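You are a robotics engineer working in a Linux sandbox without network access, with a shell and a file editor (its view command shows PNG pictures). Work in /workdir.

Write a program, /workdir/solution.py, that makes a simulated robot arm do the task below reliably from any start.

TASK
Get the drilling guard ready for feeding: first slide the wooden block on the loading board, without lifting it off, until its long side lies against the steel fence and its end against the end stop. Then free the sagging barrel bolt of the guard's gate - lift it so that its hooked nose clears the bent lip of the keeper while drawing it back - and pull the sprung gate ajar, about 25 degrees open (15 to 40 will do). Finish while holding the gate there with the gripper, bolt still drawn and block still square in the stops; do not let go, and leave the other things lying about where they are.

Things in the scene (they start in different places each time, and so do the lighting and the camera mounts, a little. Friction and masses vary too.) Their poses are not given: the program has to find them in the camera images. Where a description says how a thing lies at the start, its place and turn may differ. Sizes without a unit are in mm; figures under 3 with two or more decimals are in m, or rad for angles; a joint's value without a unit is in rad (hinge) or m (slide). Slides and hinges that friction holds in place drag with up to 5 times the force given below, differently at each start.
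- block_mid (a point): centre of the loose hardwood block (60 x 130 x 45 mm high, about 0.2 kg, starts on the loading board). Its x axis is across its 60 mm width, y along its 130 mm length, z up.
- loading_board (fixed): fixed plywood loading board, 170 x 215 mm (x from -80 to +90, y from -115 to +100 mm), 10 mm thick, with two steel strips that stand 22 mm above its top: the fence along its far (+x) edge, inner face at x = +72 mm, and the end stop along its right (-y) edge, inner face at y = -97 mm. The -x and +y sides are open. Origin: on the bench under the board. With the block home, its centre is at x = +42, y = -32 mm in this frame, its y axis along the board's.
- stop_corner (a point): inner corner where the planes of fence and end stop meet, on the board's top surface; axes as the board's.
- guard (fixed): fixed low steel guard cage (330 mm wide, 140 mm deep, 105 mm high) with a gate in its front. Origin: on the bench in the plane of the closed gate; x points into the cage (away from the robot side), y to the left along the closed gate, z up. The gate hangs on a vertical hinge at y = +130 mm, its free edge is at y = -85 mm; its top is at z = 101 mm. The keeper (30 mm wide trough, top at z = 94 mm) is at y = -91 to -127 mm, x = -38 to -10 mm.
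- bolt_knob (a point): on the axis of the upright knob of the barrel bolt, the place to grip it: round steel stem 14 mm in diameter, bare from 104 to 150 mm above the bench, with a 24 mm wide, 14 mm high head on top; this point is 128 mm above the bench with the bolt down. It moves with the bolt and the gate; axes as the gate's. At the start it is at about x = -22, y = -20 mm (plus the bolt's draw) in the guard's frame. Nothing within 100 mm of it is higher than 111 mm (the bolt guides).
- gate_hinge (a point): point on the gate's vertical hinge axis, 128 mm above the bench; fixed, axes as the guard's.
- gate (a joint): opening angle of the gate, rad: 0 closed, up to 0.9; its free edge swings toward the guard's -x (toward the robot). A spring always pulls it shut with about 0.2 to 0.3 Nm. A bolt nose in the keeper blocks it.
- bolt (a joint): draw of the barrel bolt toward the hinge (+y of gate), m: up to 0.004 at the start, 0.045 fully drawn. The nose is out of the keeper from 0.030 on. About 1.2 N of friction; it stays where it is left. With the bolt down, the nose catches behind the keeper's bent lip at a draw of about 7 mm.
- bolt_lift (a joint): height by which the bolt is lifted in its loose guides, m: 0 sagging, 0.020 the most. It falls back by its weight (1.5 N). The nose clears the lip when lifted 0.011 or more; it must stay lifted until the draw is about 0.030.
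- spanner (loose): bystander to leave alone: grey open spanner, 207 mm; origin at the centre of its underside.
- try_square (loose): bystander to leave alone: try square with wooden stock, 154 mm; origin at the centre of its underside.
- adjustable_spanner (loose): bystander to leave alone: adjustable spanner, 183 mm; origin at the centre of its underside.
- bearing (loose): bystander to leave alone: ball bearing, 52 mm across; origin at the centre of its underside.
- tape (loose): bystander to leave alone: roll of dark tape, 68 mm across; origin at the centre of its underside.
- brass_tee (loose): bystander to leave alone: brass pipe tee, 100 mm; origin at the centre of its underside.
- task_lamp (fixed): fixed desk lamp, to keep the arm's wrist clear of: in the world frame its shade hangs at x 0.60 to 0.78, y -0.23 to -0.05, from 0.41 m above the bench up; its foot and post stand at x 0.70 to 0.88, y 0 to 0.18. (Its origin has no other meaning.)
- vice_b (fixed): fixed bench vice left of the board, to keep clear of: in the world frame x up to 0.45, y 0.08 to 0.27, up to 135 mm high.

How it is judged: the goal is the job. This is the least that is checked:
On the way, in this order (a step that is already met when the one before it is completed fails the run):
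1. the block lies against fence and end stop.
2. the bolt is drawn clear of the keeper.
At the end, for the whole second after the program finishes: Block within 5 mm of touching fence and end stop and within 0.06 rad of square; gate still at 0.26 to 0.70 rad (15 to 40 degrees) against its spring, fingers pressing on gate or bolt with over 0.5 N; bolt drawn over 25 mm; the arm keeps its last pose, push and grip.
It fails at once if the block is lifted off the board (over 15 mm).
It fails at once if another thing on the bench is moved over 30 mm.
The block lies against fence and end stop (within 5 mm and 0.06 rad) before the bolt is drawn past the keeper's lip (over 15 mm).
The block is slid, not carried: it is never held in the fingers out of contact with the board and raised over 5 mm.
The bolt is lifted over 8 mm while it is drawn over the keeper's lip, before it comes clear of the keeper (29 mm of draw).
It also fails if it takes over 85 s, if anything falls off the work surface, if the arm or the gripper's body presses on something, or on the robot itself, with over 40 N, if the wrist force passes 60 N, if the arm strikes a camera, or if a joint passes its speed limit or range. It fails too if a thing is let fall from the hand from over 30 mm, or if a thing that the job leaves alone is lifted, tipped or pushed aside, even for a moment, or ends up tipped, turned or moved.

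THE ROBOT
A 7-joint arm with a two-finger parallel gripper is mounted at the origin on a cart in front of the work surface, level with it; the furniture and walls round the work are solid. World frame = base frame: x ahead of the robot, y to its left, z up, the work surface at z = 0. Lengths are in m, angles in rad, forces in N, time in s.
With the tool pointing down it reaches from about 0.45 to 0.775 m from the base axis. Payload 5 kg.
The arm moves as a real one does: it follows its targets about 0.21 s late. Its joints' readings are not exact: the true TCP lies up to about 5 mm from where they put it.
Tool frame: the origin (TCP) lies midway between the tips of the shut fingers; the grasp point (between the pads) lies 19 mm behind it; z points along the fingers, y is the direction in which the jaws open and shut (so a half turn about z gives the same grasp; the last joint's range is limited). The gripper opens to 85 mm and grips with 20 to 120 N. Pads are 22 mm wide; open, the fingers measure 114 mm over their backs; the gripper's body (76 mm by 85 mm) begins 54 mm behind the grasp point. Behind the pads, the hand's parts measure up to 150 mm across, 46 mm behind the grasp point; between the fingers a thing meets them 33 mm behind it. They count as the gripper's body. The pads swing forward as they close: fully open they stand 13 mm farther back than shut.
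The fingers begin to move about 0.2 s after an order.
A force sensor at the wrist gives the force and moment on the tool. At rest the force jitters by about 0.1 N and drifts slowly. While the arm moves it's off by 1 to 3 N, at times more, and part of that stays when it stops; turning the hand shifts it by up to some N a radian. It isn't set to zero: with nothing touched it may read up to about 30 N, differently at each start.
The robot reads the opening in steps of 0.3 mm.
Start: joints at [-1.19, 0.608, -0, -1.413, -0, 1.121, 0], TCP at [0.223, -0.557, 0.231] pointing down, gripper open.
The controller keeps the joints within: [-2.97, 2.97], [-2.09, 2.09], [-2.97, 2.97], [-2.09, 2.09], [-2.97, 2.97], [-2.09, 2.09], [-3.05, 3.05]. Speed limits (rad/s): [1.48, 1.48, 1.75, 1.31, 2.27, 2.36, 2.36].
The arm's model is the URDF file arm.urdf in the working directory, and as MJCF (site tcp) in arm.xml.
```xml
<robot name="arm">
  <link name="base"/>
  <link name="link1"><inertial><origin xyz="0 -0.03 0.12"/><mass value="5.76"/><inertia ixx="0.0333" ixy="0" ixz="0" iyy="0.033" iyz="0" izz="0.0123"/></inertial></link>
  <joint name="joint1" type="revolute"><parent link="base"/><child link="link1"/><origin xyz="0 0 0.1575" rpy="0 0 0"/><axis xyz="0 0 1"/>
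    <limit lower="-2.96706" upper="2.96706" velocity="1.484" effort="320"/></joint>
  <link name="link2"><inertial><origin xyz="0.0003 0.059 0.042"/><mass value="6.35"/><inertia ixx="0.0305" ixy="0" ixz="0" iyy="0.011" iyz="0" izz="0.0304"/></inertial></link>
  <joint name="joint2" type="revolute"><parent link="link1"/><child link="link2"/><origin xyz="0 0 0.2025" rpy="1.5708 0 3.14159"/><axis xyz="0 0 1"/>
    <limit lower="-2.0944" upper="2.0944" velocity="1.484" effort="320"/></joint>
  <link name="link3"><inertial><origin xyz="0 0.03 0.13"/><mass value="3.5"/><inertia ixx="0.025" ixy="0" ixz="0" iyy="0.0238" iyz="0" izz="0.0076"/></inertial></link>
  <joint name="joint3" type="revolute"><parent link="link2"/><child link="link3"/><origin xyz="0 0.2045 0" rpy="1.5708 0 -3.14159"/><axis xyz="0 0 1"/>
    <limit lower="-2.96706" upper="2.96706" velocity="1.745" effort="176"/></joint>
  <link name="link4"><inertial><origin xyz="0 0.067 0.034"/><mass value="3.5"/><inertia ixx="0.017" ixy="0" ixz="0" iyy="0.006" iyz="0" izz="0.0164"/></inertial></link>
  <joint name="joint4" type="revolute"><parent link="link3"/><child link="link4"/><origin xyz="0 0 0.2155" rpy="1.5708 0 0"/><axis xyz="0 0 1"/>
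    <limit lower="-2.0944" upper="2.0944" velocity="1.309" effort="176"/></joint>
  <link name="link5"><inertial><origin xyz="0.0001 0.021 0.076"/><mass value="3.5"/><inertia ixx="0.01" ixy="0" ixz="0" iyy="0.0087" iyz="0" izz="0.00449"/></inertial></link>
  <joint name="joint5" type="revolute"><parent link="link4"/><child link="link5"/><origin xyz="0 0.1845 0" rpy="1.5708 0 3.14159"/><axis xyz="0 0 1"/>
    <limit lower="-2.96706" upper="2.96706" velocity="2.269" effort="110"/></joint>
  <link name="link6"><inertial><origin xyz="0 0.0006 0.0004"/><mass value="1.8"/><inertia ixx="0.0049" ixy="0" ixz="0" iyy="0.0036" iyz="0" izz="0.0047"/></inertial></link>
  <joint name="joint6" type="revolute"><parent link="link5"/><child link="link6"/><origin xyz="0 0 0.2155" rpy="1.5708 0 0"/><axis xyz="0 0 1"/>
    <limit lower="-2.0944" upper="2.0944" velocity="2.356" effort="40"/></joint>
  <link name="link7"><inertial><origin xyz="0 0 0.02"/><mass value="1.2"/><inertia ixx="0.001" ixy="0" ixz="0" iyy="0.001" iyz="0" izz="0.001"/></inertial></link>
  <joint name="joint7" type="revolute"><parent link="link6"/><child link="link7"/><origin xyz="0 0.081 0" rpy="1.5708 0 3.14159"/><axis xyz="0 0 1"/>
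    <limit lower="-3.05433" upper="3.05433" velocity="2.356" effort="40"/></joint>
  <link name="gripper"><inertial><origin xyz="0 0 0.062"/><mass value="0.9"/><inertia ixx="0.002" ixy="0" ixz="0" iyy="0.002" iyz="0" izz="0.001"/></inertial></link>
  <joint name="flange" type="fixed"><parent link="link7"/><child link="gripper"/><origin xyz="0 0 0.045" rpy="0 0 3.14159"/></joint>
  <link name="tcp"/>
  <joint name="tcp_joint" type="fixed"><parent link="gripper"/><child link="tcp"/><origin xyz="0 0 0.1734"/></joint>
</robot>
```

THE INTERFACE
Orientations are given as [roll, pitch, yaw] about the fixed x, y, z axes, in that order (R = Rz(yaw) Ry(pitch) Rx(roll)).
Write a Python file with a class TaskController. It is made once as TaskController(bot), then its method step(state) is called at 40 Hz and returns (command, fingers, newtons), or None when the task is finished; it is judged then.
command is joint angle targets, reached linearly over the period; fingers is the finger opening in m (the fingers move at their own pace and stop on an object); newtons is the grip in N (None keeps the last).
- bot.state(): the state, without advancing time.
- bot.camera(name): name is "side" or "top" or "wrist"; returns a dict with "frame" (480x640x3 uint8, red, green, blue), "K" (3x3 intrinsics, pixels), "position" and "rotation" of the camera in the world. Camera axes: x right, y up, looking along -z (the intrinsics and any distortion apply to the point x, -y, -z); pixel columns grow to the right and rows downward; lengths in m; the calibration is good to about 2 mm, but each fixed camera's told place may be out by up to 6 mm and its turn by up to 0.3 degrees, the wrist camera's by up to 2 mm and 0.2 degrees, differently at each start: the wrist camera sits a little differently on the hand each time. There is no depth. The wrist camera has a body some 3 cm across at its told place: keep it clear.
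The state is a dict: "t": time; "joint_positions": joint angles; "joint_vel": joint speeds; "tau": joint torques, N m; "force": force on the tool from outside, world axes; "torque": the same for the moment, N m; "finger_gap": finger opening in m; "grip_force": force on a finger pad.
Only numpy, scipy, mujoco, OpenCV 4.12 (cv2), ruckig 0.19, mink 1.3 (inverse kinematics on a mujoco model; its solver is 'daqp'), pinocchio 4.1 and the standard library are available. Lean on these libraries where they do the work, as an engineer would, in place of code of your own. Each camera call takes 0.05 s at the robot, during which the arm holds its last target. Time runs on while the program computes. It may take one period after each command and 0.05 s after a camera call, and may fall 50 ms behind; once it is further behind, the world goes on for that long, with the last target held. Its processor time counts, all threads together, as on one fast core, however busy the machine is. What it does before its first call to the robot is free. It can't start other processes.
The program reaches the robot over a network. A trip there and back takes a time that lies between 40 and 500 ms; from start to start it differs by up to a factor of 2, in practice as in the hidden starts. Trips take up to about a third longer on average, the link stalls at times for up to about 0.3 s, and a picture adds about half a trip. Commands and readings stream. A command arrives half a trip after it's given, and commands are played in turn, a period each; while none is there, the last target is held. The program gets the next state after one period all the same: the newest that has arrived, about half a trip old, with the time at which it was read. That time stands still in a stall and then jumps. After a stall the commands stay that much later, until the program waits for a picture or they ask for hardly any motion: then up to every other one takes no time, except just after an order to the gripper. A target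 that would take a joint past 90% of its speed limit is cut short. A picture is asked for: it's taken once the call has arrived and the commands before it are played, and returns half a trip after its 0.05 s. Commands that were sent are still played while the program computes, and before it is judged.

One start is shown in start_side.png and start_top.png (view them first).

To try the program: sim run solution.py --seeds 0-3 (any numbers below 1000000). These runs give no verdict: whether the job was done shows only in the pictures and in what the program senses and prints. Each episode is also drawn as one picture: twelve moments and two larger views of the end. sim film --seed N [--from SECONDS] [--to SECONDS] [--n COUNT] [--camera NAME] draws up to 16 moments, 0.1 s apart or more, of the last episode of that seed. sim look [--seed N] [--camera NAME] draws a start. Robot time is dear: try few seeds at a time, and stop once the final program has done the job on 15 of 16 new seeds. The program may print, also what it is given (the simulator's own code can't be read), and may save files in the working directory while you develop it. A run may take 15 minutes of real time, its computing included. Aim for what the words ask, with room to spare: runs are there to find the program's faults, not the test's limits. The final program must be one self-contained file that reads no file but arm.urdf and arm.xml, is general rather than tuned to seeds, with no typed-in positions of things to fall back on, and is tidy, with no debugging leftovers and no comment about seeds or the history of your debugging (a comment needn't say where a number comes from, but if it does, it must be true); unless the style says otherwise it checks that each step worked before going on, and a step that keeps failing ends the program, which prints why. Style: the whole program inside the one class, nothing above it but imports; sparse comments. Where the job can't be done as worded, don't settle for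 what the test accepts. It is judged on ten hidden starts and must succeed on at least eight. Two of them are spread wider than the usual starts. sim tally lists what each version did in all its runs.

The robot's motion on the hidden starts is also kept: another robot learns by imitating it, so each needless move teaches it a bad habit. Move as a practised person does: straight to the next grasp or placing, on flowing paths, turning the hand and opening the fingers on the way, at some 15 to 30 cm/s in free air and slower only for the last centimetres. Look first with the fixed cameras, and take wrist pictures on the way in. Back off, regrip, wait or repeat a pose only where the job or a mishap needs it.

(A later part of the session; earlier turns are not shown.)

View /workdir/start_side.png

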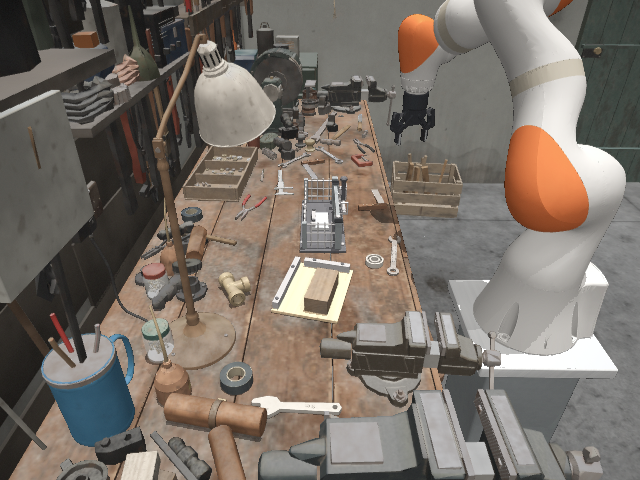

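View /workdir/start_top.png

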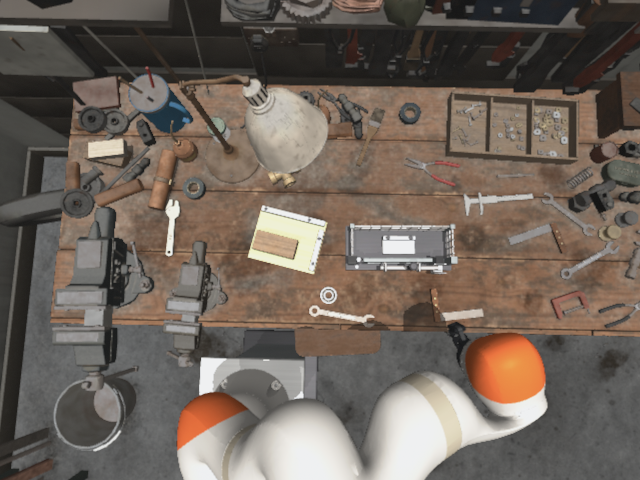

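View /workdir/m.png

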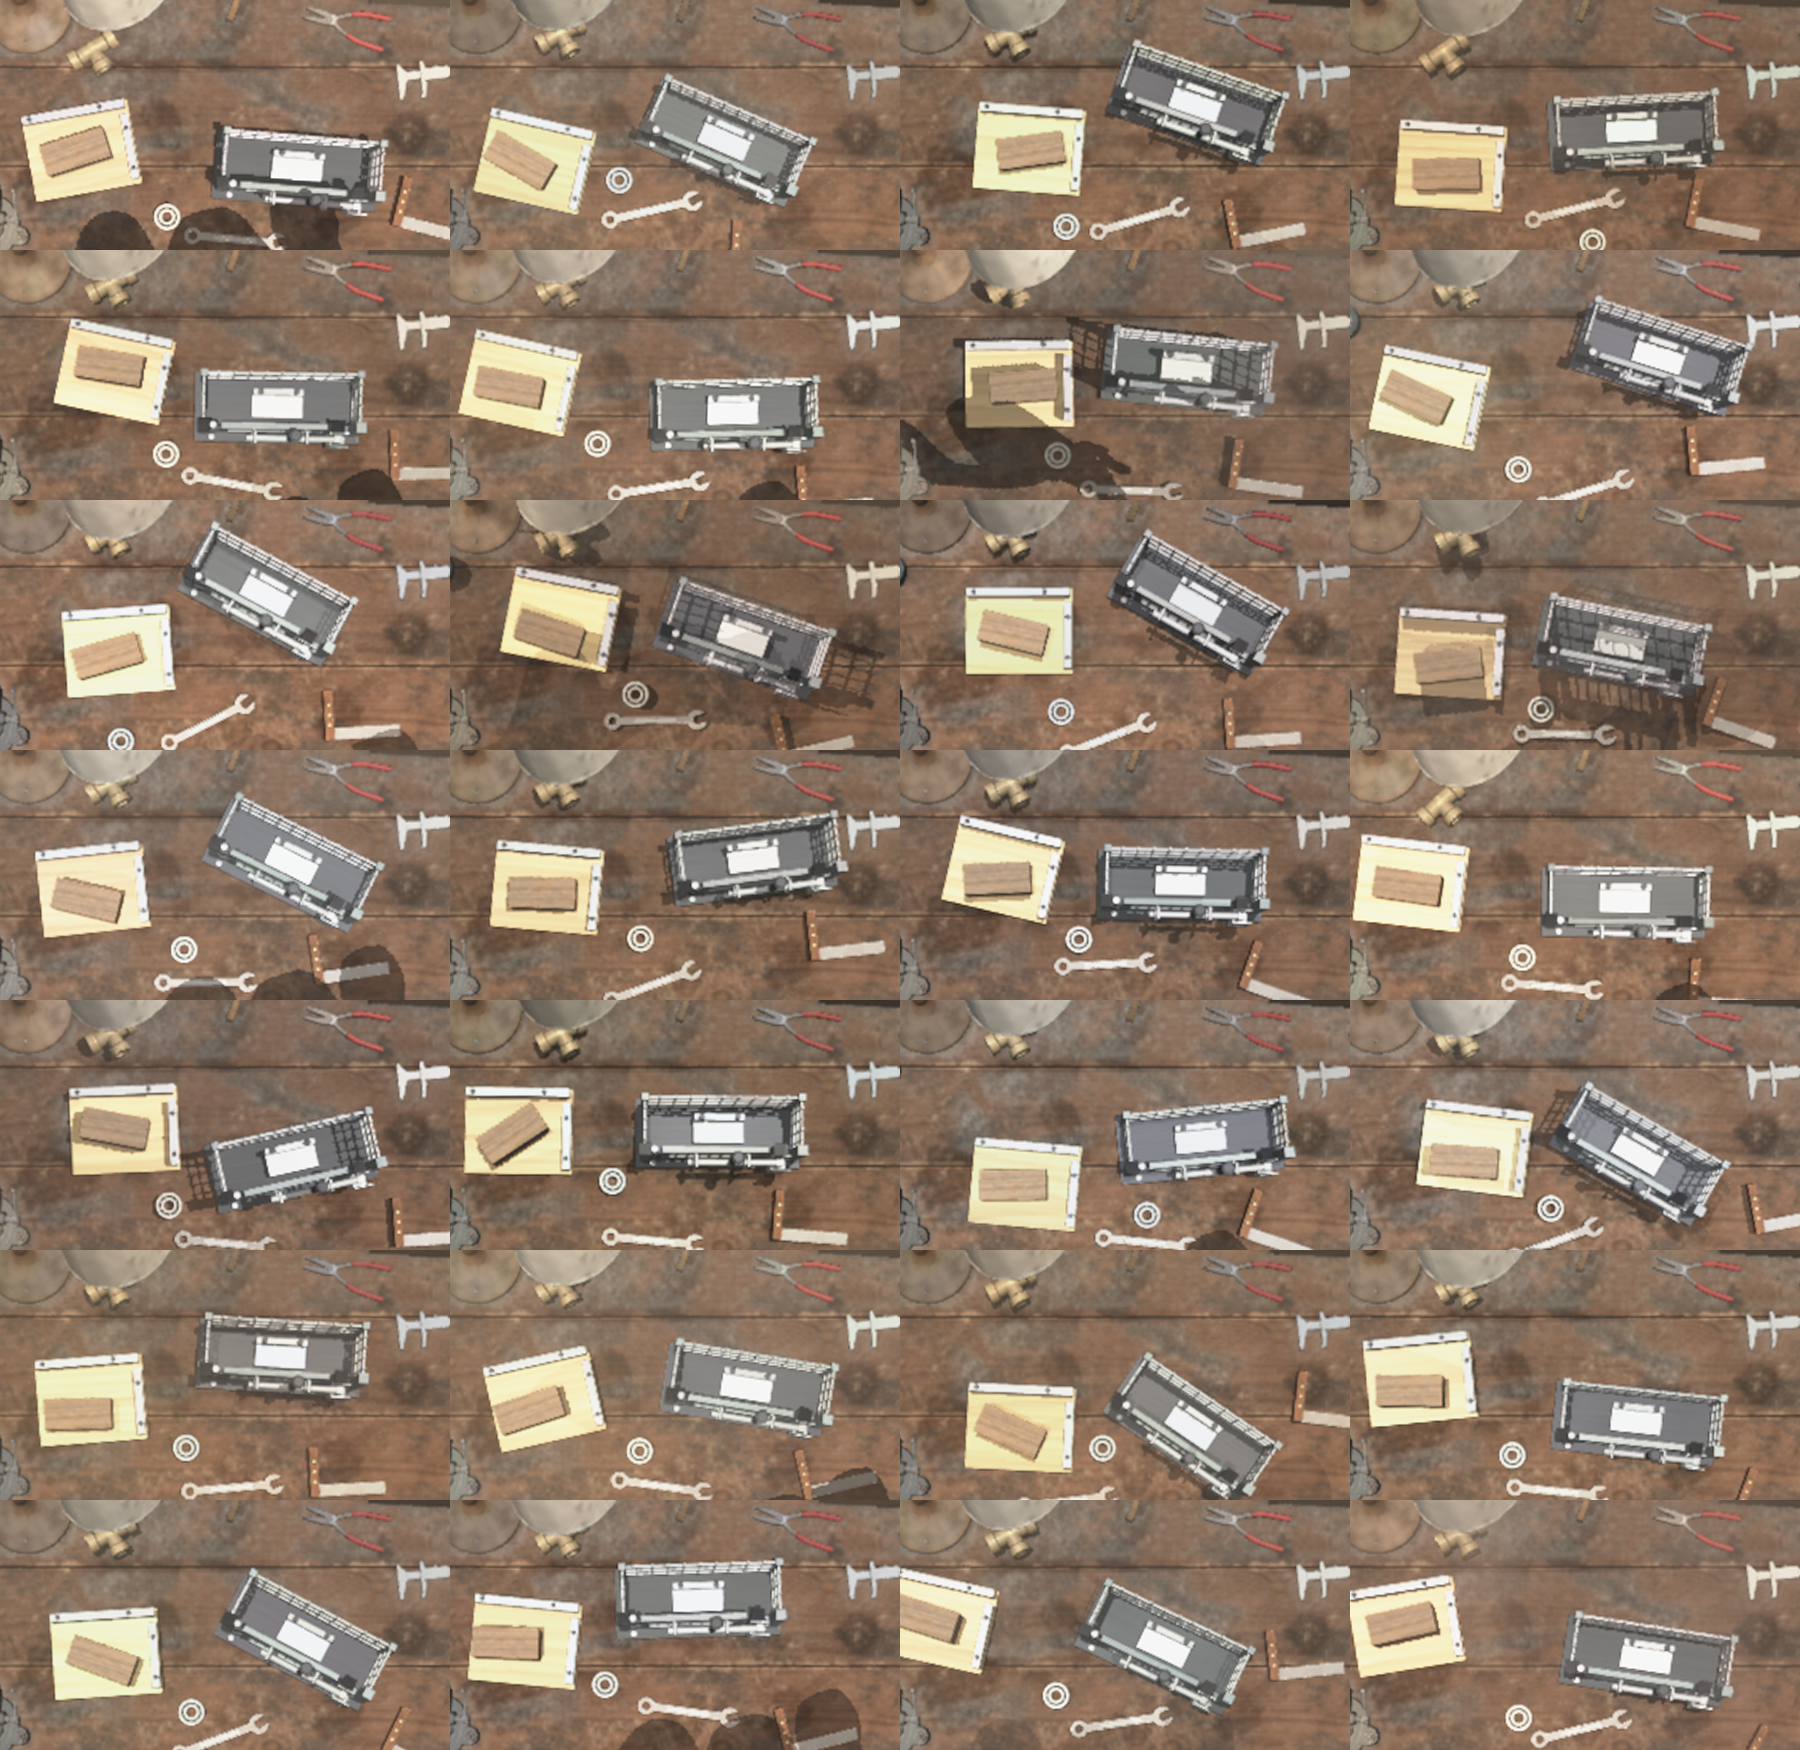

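```bash
cd /workdir; cat > dev/probe2.py <<'E'
import numpy as np, pickle, time, mujoco, mink
from scipy.spatial.transform import Rotation as Rot
class TaskController:
    def __init__(s,bot):
        s.m=mujoco.MjModel.from_xml_path('arm.xml'); s.c=mink.Configuration(s.m)
        s.ft=mink.FrameTask('tcp','site',1.,.5); s.pt=mink.PostureTask(s.m,cost=[0,0,.01,0,0,0,0]); s.pt.set_target(np.zeros(7))
        s.bot=bot; s.c.update(bot.state()['joint_positions']); s.p=np.array([.223,-.557,.2313,-1.19]); s.g=s.run(); s.gap=.085
    def ik(s,p):
        R=Rot.from_euler('xyz',[np.pi,0,p[3]]).as_matrix()
        s.ft.set_target(mink.SE3.from_rotation_and_translation(mink.SO3.from_matrix(R),p[:3]))
        for i in range(2): s.c.integrate_inplace(mink.solve_ik(s.c,[s.ft,s.pt],1.,'daqp',1e-6),1.)
        return s.c.q.copy()
    def run(s):
        out=[s.bot.camera('top'),s.bot.camera('side'),s.bot.camera('wrist')]
        for p,T in (([.44,-.04,.15,-1.36],2.4),([.5,-.36,.25,-1.2],2),([.47,-.41,.21,.33],1.6),([.44,-.42,.21,.33],.6),([.5,-.3,.21,.33],1.)):
            p0=s.p;s.p=np.array(p);n=int(T*40)
            for i in range(n+8):
                u=min(1,(i+1)/n);yield s.ik(p0+(s.p-p0)*u**3*(10-15*u+6*u*u)),s.gap,20
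            out.append(s.bot.camera('wrist'));print(s.st['t'],s.st['force'],out[-1]['position'])
        pickle.dump(out,open('data/w0.pkl','wb'))
    def step(s,st):
        s.st=st; return next(s.g,None)
E
sim run dev/probe2.py --seeds 0; cd dev; python3 -c "
from u import *
D=pickle.load(open('../data/w0.pkl','rb'))
f=[d['frame'] for d in D]
cv2.imwrite('../m.png',cv2.resize(np.vstack([np.hstack(f[3:5]),np.hstack([f[5],f[7]])])[...,::-1],None,fx=1.5,fy=1.5,interpolation=cv2.INTER_CUBIC))"
```

View /workdir/m.png

```text
seed 0: ran (12.12 s)
  peaks (forces smoothed over 0.04 s; joint_speed as a share of its limit): {'wrist_N': 1.31, 'joint_speed': 0.75}
  printed:
    3.3833 [  3.31523321   6.19121478 -10.19156723] [ 0.46973371 -0.10772348  0.29200027]
    5.8417 [ 3.49533106  5.1181837  -9.89866263] [ 0.54014707 -0.41981083  0.39145293]
    7.9167 [ 0.90898165  5.54672058 -9.37957706] [ 0.53307901 -0.37248548  0.35207588]
    9.0 [ 0.32750436  3.91897017 -9.29816207] [ 0.50409455 -0.38167266  0.35183647]
    10.4583 [  1.72564159   5.94995455 -10.26438929] [ 0.56115849 -0.26498116  0.35183114]
seed 0 drawn, picture: /workdir/pics/film_3_0.png
1 run
```

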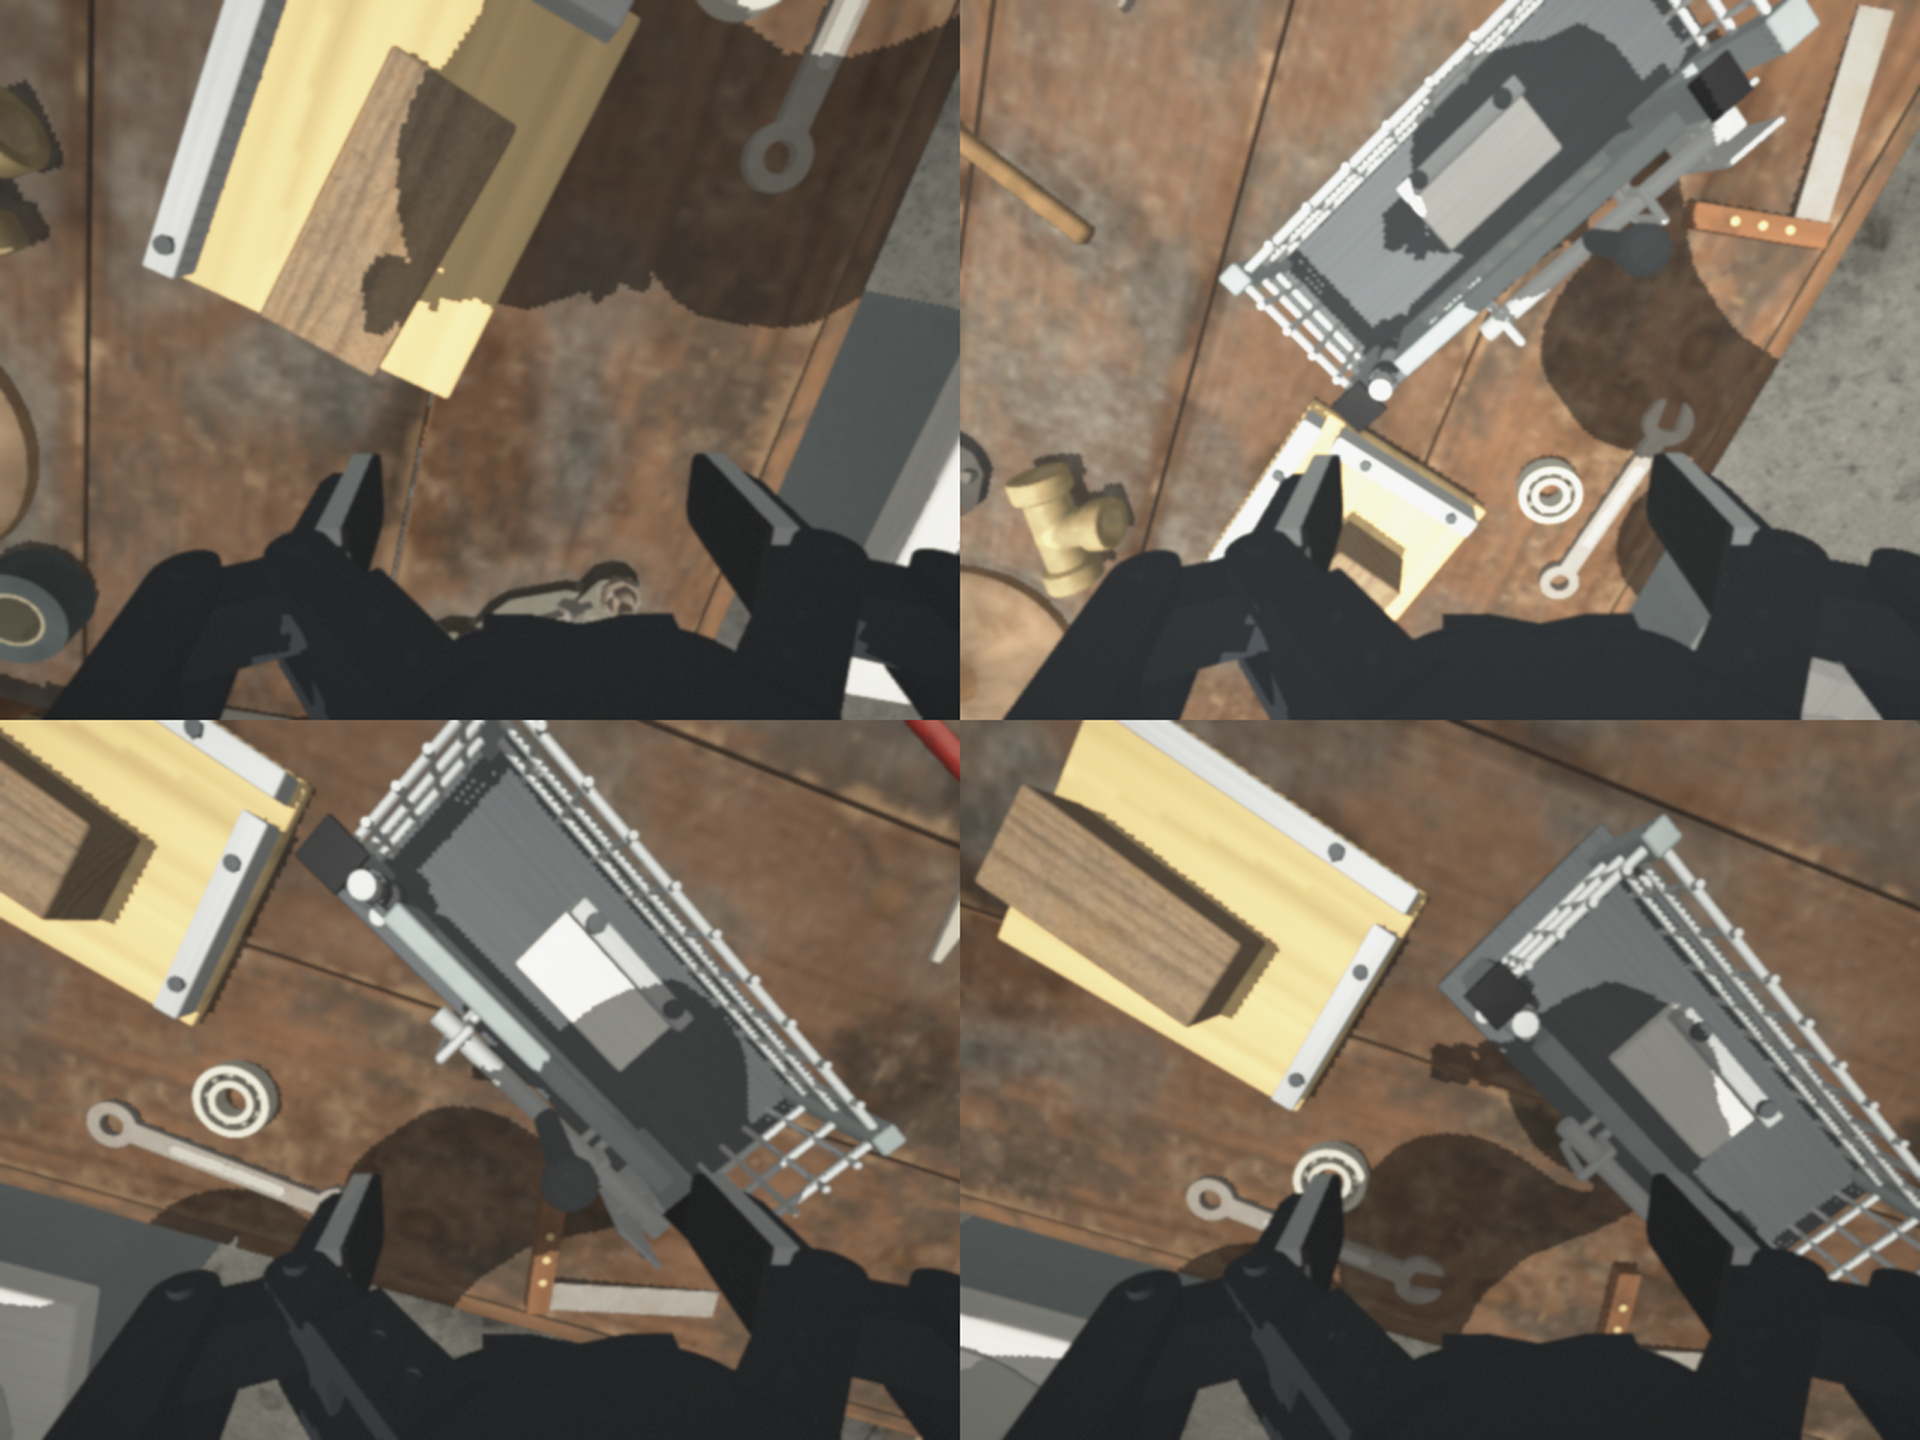

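```bash
cd /workdir/dev; cat > b.py <<'E'
from u import *
D=pickle.load(open('../data/w0.pkl','rb'))
def show(i,box,s,name):
    f=D[i]['frame'][box[1]:box[3],box[0]:box[2],::-1]
    f=(255*(f/255.)**.7).astype('u1')
    f=cv2.resize(f,None,fx=s,fy=s,interpolation=cv2.INTER_CUBIC)
    for x in range(box[0],box[2],20):
        X=int((x-box[0]+.5)*s);cv2.putText(f,str(x),(X,12),0,.45,(0,255,0))
        for y in range(box[1],box[3],20):
            Y=int((y-box[1]+.5)*s);cv2.circle(f,(X,Y),1,(0,255,0),-1)
            if x==box[0]:cv2.putText(f,str(y),(3,Y),0,.45,(0,255,0))
    cv2.imwrite(name,f)
show(4,(160,0,580,300),4,'../m.png');show(6,(180,0,640,400),4,'../m2.png');show(7,(280,40,640,400),4,'../m3.png')
E
python3 b.py
```

View /workdir/m.png

View /workdir/m2.png

View /workdir/m3.png

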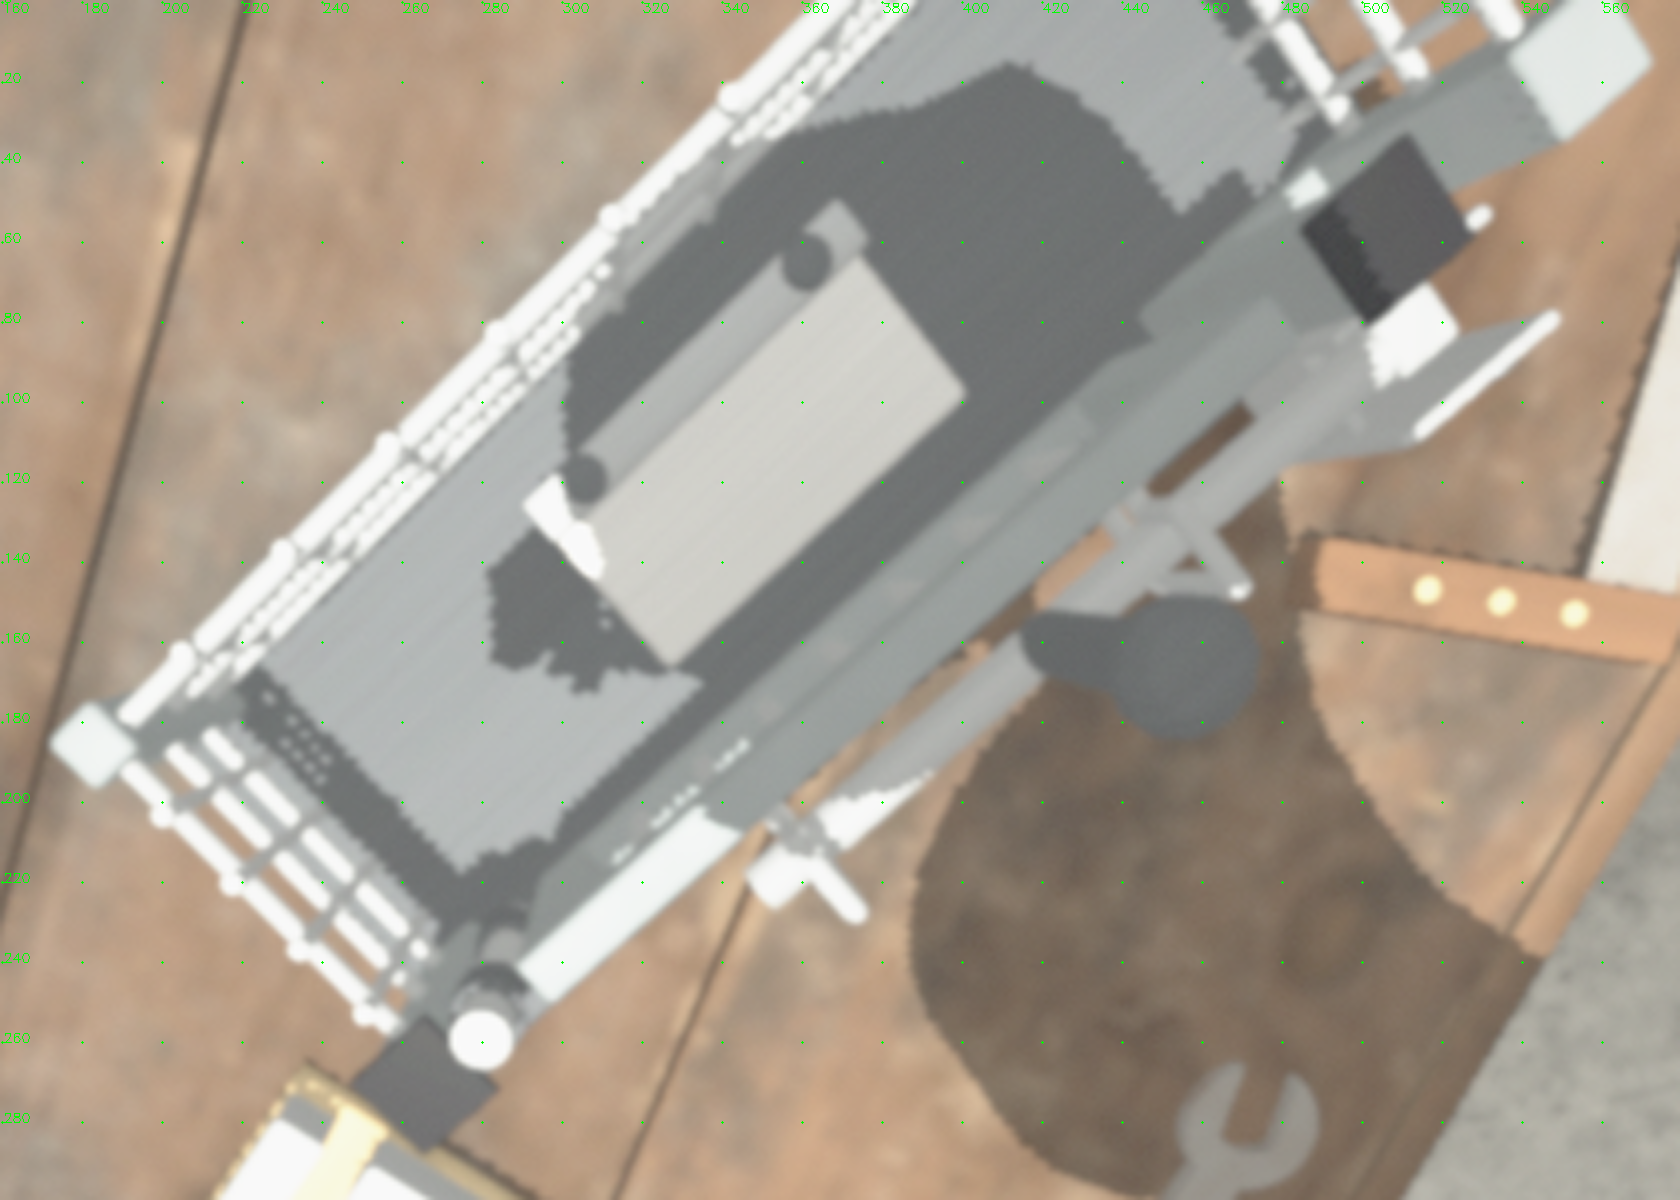

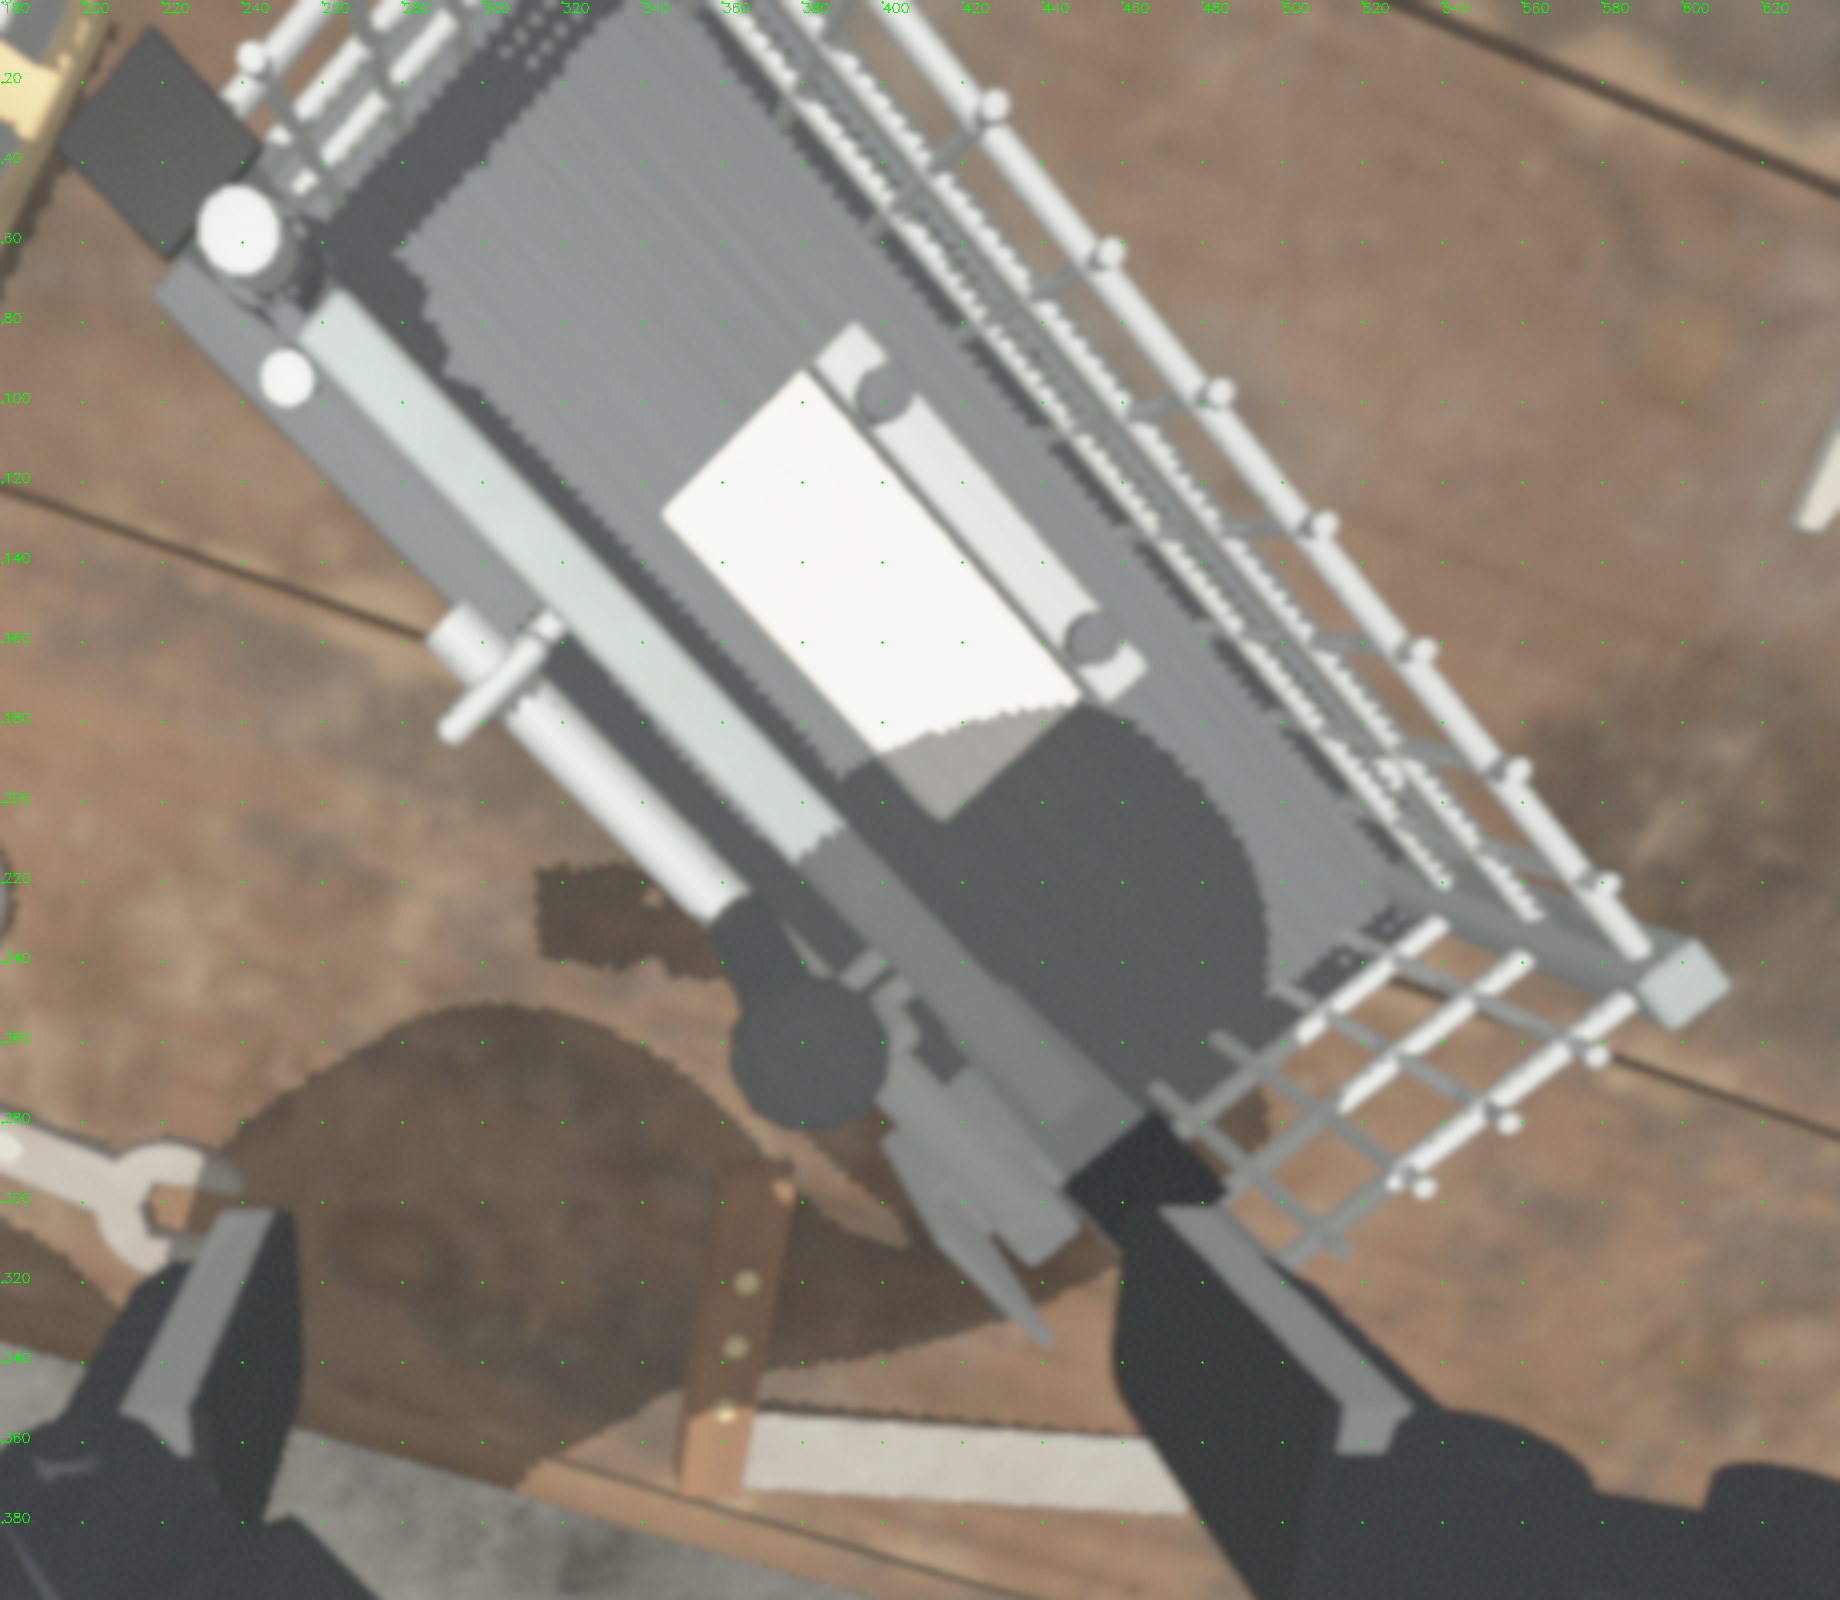

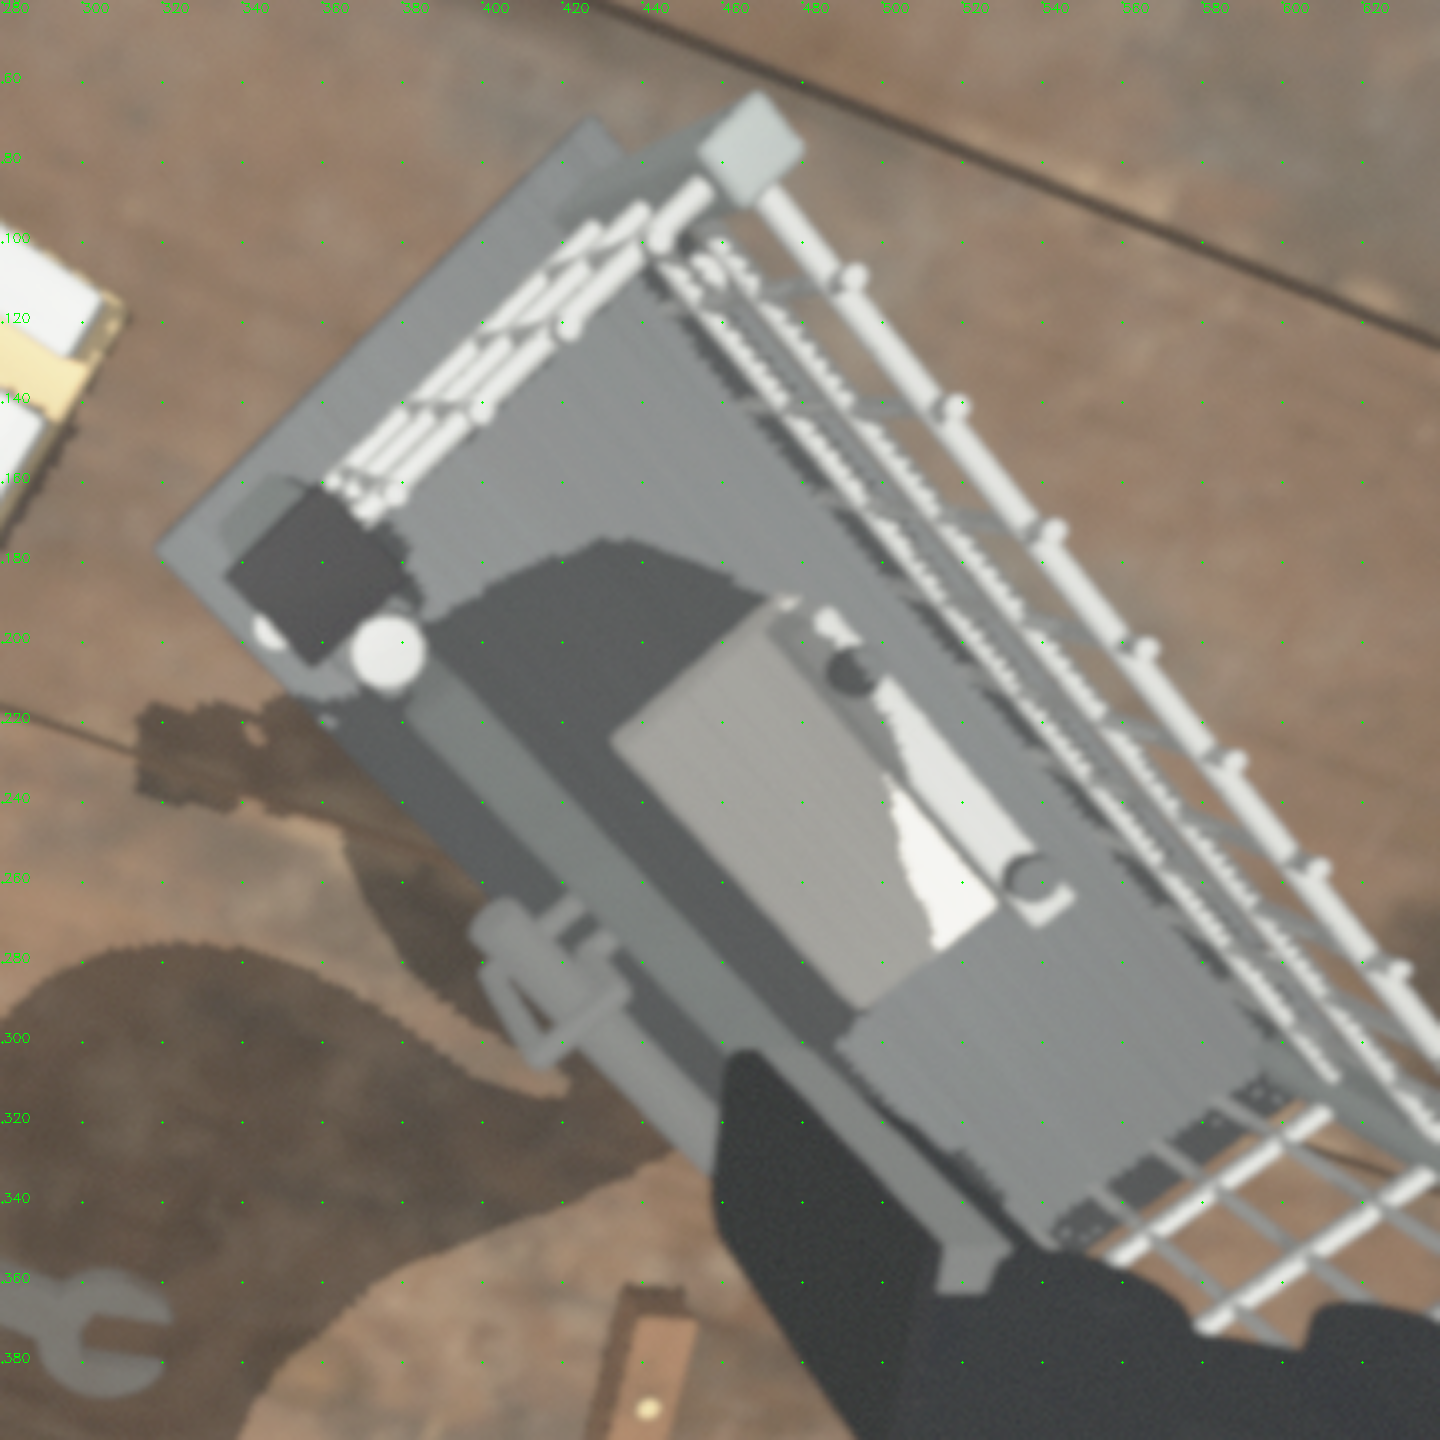

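```bash
cd /workdir/dev; cat > c.py <<'E'
from u import *
from scipy.optimize import least_squares
D=pickle.load(open('../data/w0.pkl','rb'))
off={4:(160,0),6:(180,0),7:(280,40)}
pts=dict(hinge={4:(481,1040),6:(239,230),7:(389,652)},
 knob={4:(1184,668),6:(809,1053)},
 pl_fl={4:(672,667),6:(661,514),7:(608,741)},pl_fr={4:(968,394),6:(942,823),7:(862,1011)},
 pl_br={4:(861,255),6:(1087,700),7:(999,905)},
 bar_br={4:(838,198),6:(1148,665),7:(1076,897)},bar_bl={4:(523,505),6:(855,321)},
 scr_l={4:(583,479),6:(885,394),7:(852,671)},scr_r={4:(806,262),6:(1093,637),7:(1031,878)},
 post_bl={4:(93,745),7:(752,149)},
 hp_fl={4:(424,1152),6:(54,148),7:(223,577)},hp_fr={4:(499,1087),6:(167,262),7:(313,667)},hp_br={4:(425,1015),6:(262,148),7:(411,577)},
 kp_bl={4:(1301,230),6:(1157,1108)},kp_fl={4:(1371,325),6:(1064,1188)},
 rail_f={4:(553,1001),6:(299,339),7:(404,711)},base_fl={6:(152,295),7:(155,549)},
 boltend={4:(760,893),6:(446,621),7:(488,915)},guide={4:(856,913),6:(450,733),7:(541,1058)})
uv=lambda i,p:(np.array(p)/4-.5+off[i])
names=list(pts)
def cam(i,x):
    c=dict(D[i]);R=Rot.from_euler('xyz',c['rotation']);c['position']=c['position']+R.apply(x[:3]);c['rotation']=(R*Rot.from_rotvec(x[3:6])).as_euler('xyz');return c
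def res(x):
    r=[x[:3]/.0015*.4,x[3:6]/.002*.4]
    for k,n in enumerate(names):
        for i,p in pts[n].items(): r.append(proj(cam(i,x),x[6+3*k:9+3*k])-uv(i,p))
    return np.concatenate(r)
r=least_squares(res,np.r_[np.zeros(6),np.tile([.5,-.4,.05],len(names))]);print(r.x[:6],np.std(r.fun))
P=dict(zip(names,r.x[6:].reshape(-1,3)))
v=P['pl_fl']-P['pl_fr'];y1=np.arctan2(-v[0],v[1]);v=P['hinge']-P['knob'];yaw=np.arctan2(-v[0],v[1])+np.arctan2(22,148);print(y1,yaw)
yaw=(y1+yaw)/2
R=Rot.from_euler('z',yaw).as_matrix();o=P['hinge']*[1,1,0]-R@[0,.13,0];print(o,yaw)
for n in names:print(n,np.round(R.T@(P[n]-o)*1000,1))
def bp(i,p,z):return np.round(R.T@(back(cam(i,r.x),uv(i,p),z)-o)*1000,1)
for n,i,ps,z in [('post_br',6,[(1697,938),(1731,985),(1675,1031),(1639,985)],.105),('post_bl',7,[(758,90),(805,147),(746,207),(698,151)],.105),('post_fr',4,[(1509,62),(1566,141),(1653,62)],.105),('kp',4,[(1301,230),(1408,132),(1477,229),(1371,325)],.11),('rail',6,[(299,339),(341,288),(796,862),(846,827)],.101),('base',7,[(155,549),(592,115)],.005),('backrail',6,[(900,15),(1640,950)],.097),('rail',4,[(553,1001),(1272,295),(1298,335)],.101),('pl',6,[(803,369)],.02)]:
    print(n,*[bp(i,p,z) for p in ps])
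ims=[rect(cam(i,r.x),(o[0],o[1],yaw),z,(-.06,.16),(-.2,.2),.0005) for i,z in((4,.103),(6,.103),(2,.103),(0,.103),(7,.005),(2,.005))]
cv2.imwrite('../m.png',np.vstack([np.hstack(ims[k:k+2]) for k in (0,2,4)])[...,::-1])
E
python3 c.py
```

View /workdir/m.png

```text
[-0.00095796  0.00166001  0.00049046  0.00145316 -0.00301881  0.0070595 ] 0.339766233590776
-0.4551433882833005 -0.45619336933536814
[ 0.47893296 -0.43324771  0.        ] -0.4556683788093343
hinge [  0.  130.  109.5]
knob [-21.9 -16.7 159.6]
pl_fl [24.7 49.7 10.6]
pl_fr [ 24.7 -50.2  18.8]
pl_br [ 67.5 -50.6  19.7]
bar_br [ 79.1 -49.8  35.7]
bar_bl [79.2 49.8 35. ]
scr_l [73.3 34.9 38.4]
scr_r [ 73.3 -35.1  39.7]
post_bl [100.2 148.1  98.3]
hp_fl [-12.  159.6 104.8]
hp_fr [-11.7 136.4 104.5]
hp_br [ 11.5 136.3 105.6]
kp_bl [ 11.8 -92.3 107. ]
kp_fl [-11.2 -94.  104.8]
rail_f [ -5.7 116.   95.6]
base_fl [-24.1 164.6   8.4]
boltend [-22.4  66.5  79.7]
guide [-32.   51.8 111.9]
post_br [ 104.  -136.5  105. ] [ 103.6 -148.9  105. ] [  91.3 -149.5  105. ] [  91.4 -136.8  105. ]
post_bl [103.5 155.4 105. ] [103.8 143.3 105. ] [ 91.3 142.8 105. ] [ 90.9 155.1 105. ]
post_fr [   8.9 -136.9  105. ] [  -9.1 -137.8  105. ] [  -8.7 -156.2  105. ]
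kp [ 12.1 -91.  110. ] [  12.4 -114.4  110. ] [  -9.5 -115.   110. ] [-10.  -91.5 110. ]
rail [ -5.1 114.6 101. ] [  5.6 115.  101. ] [ -5.3  -9.9 101. ] [  5.6 -11.4 101. ]
base [-24.4 164.3   5. ] [115.1 164.1   5. ]
backrail [98.4 80.3 97. ] [  98.3 -137.2   97. ]
rail [ -5.6 114.5 101. ] [  5.3 -84.6 101. ] [ -3.9 -84.3 101. ]
pl [68.2 49.9 20. ]
```

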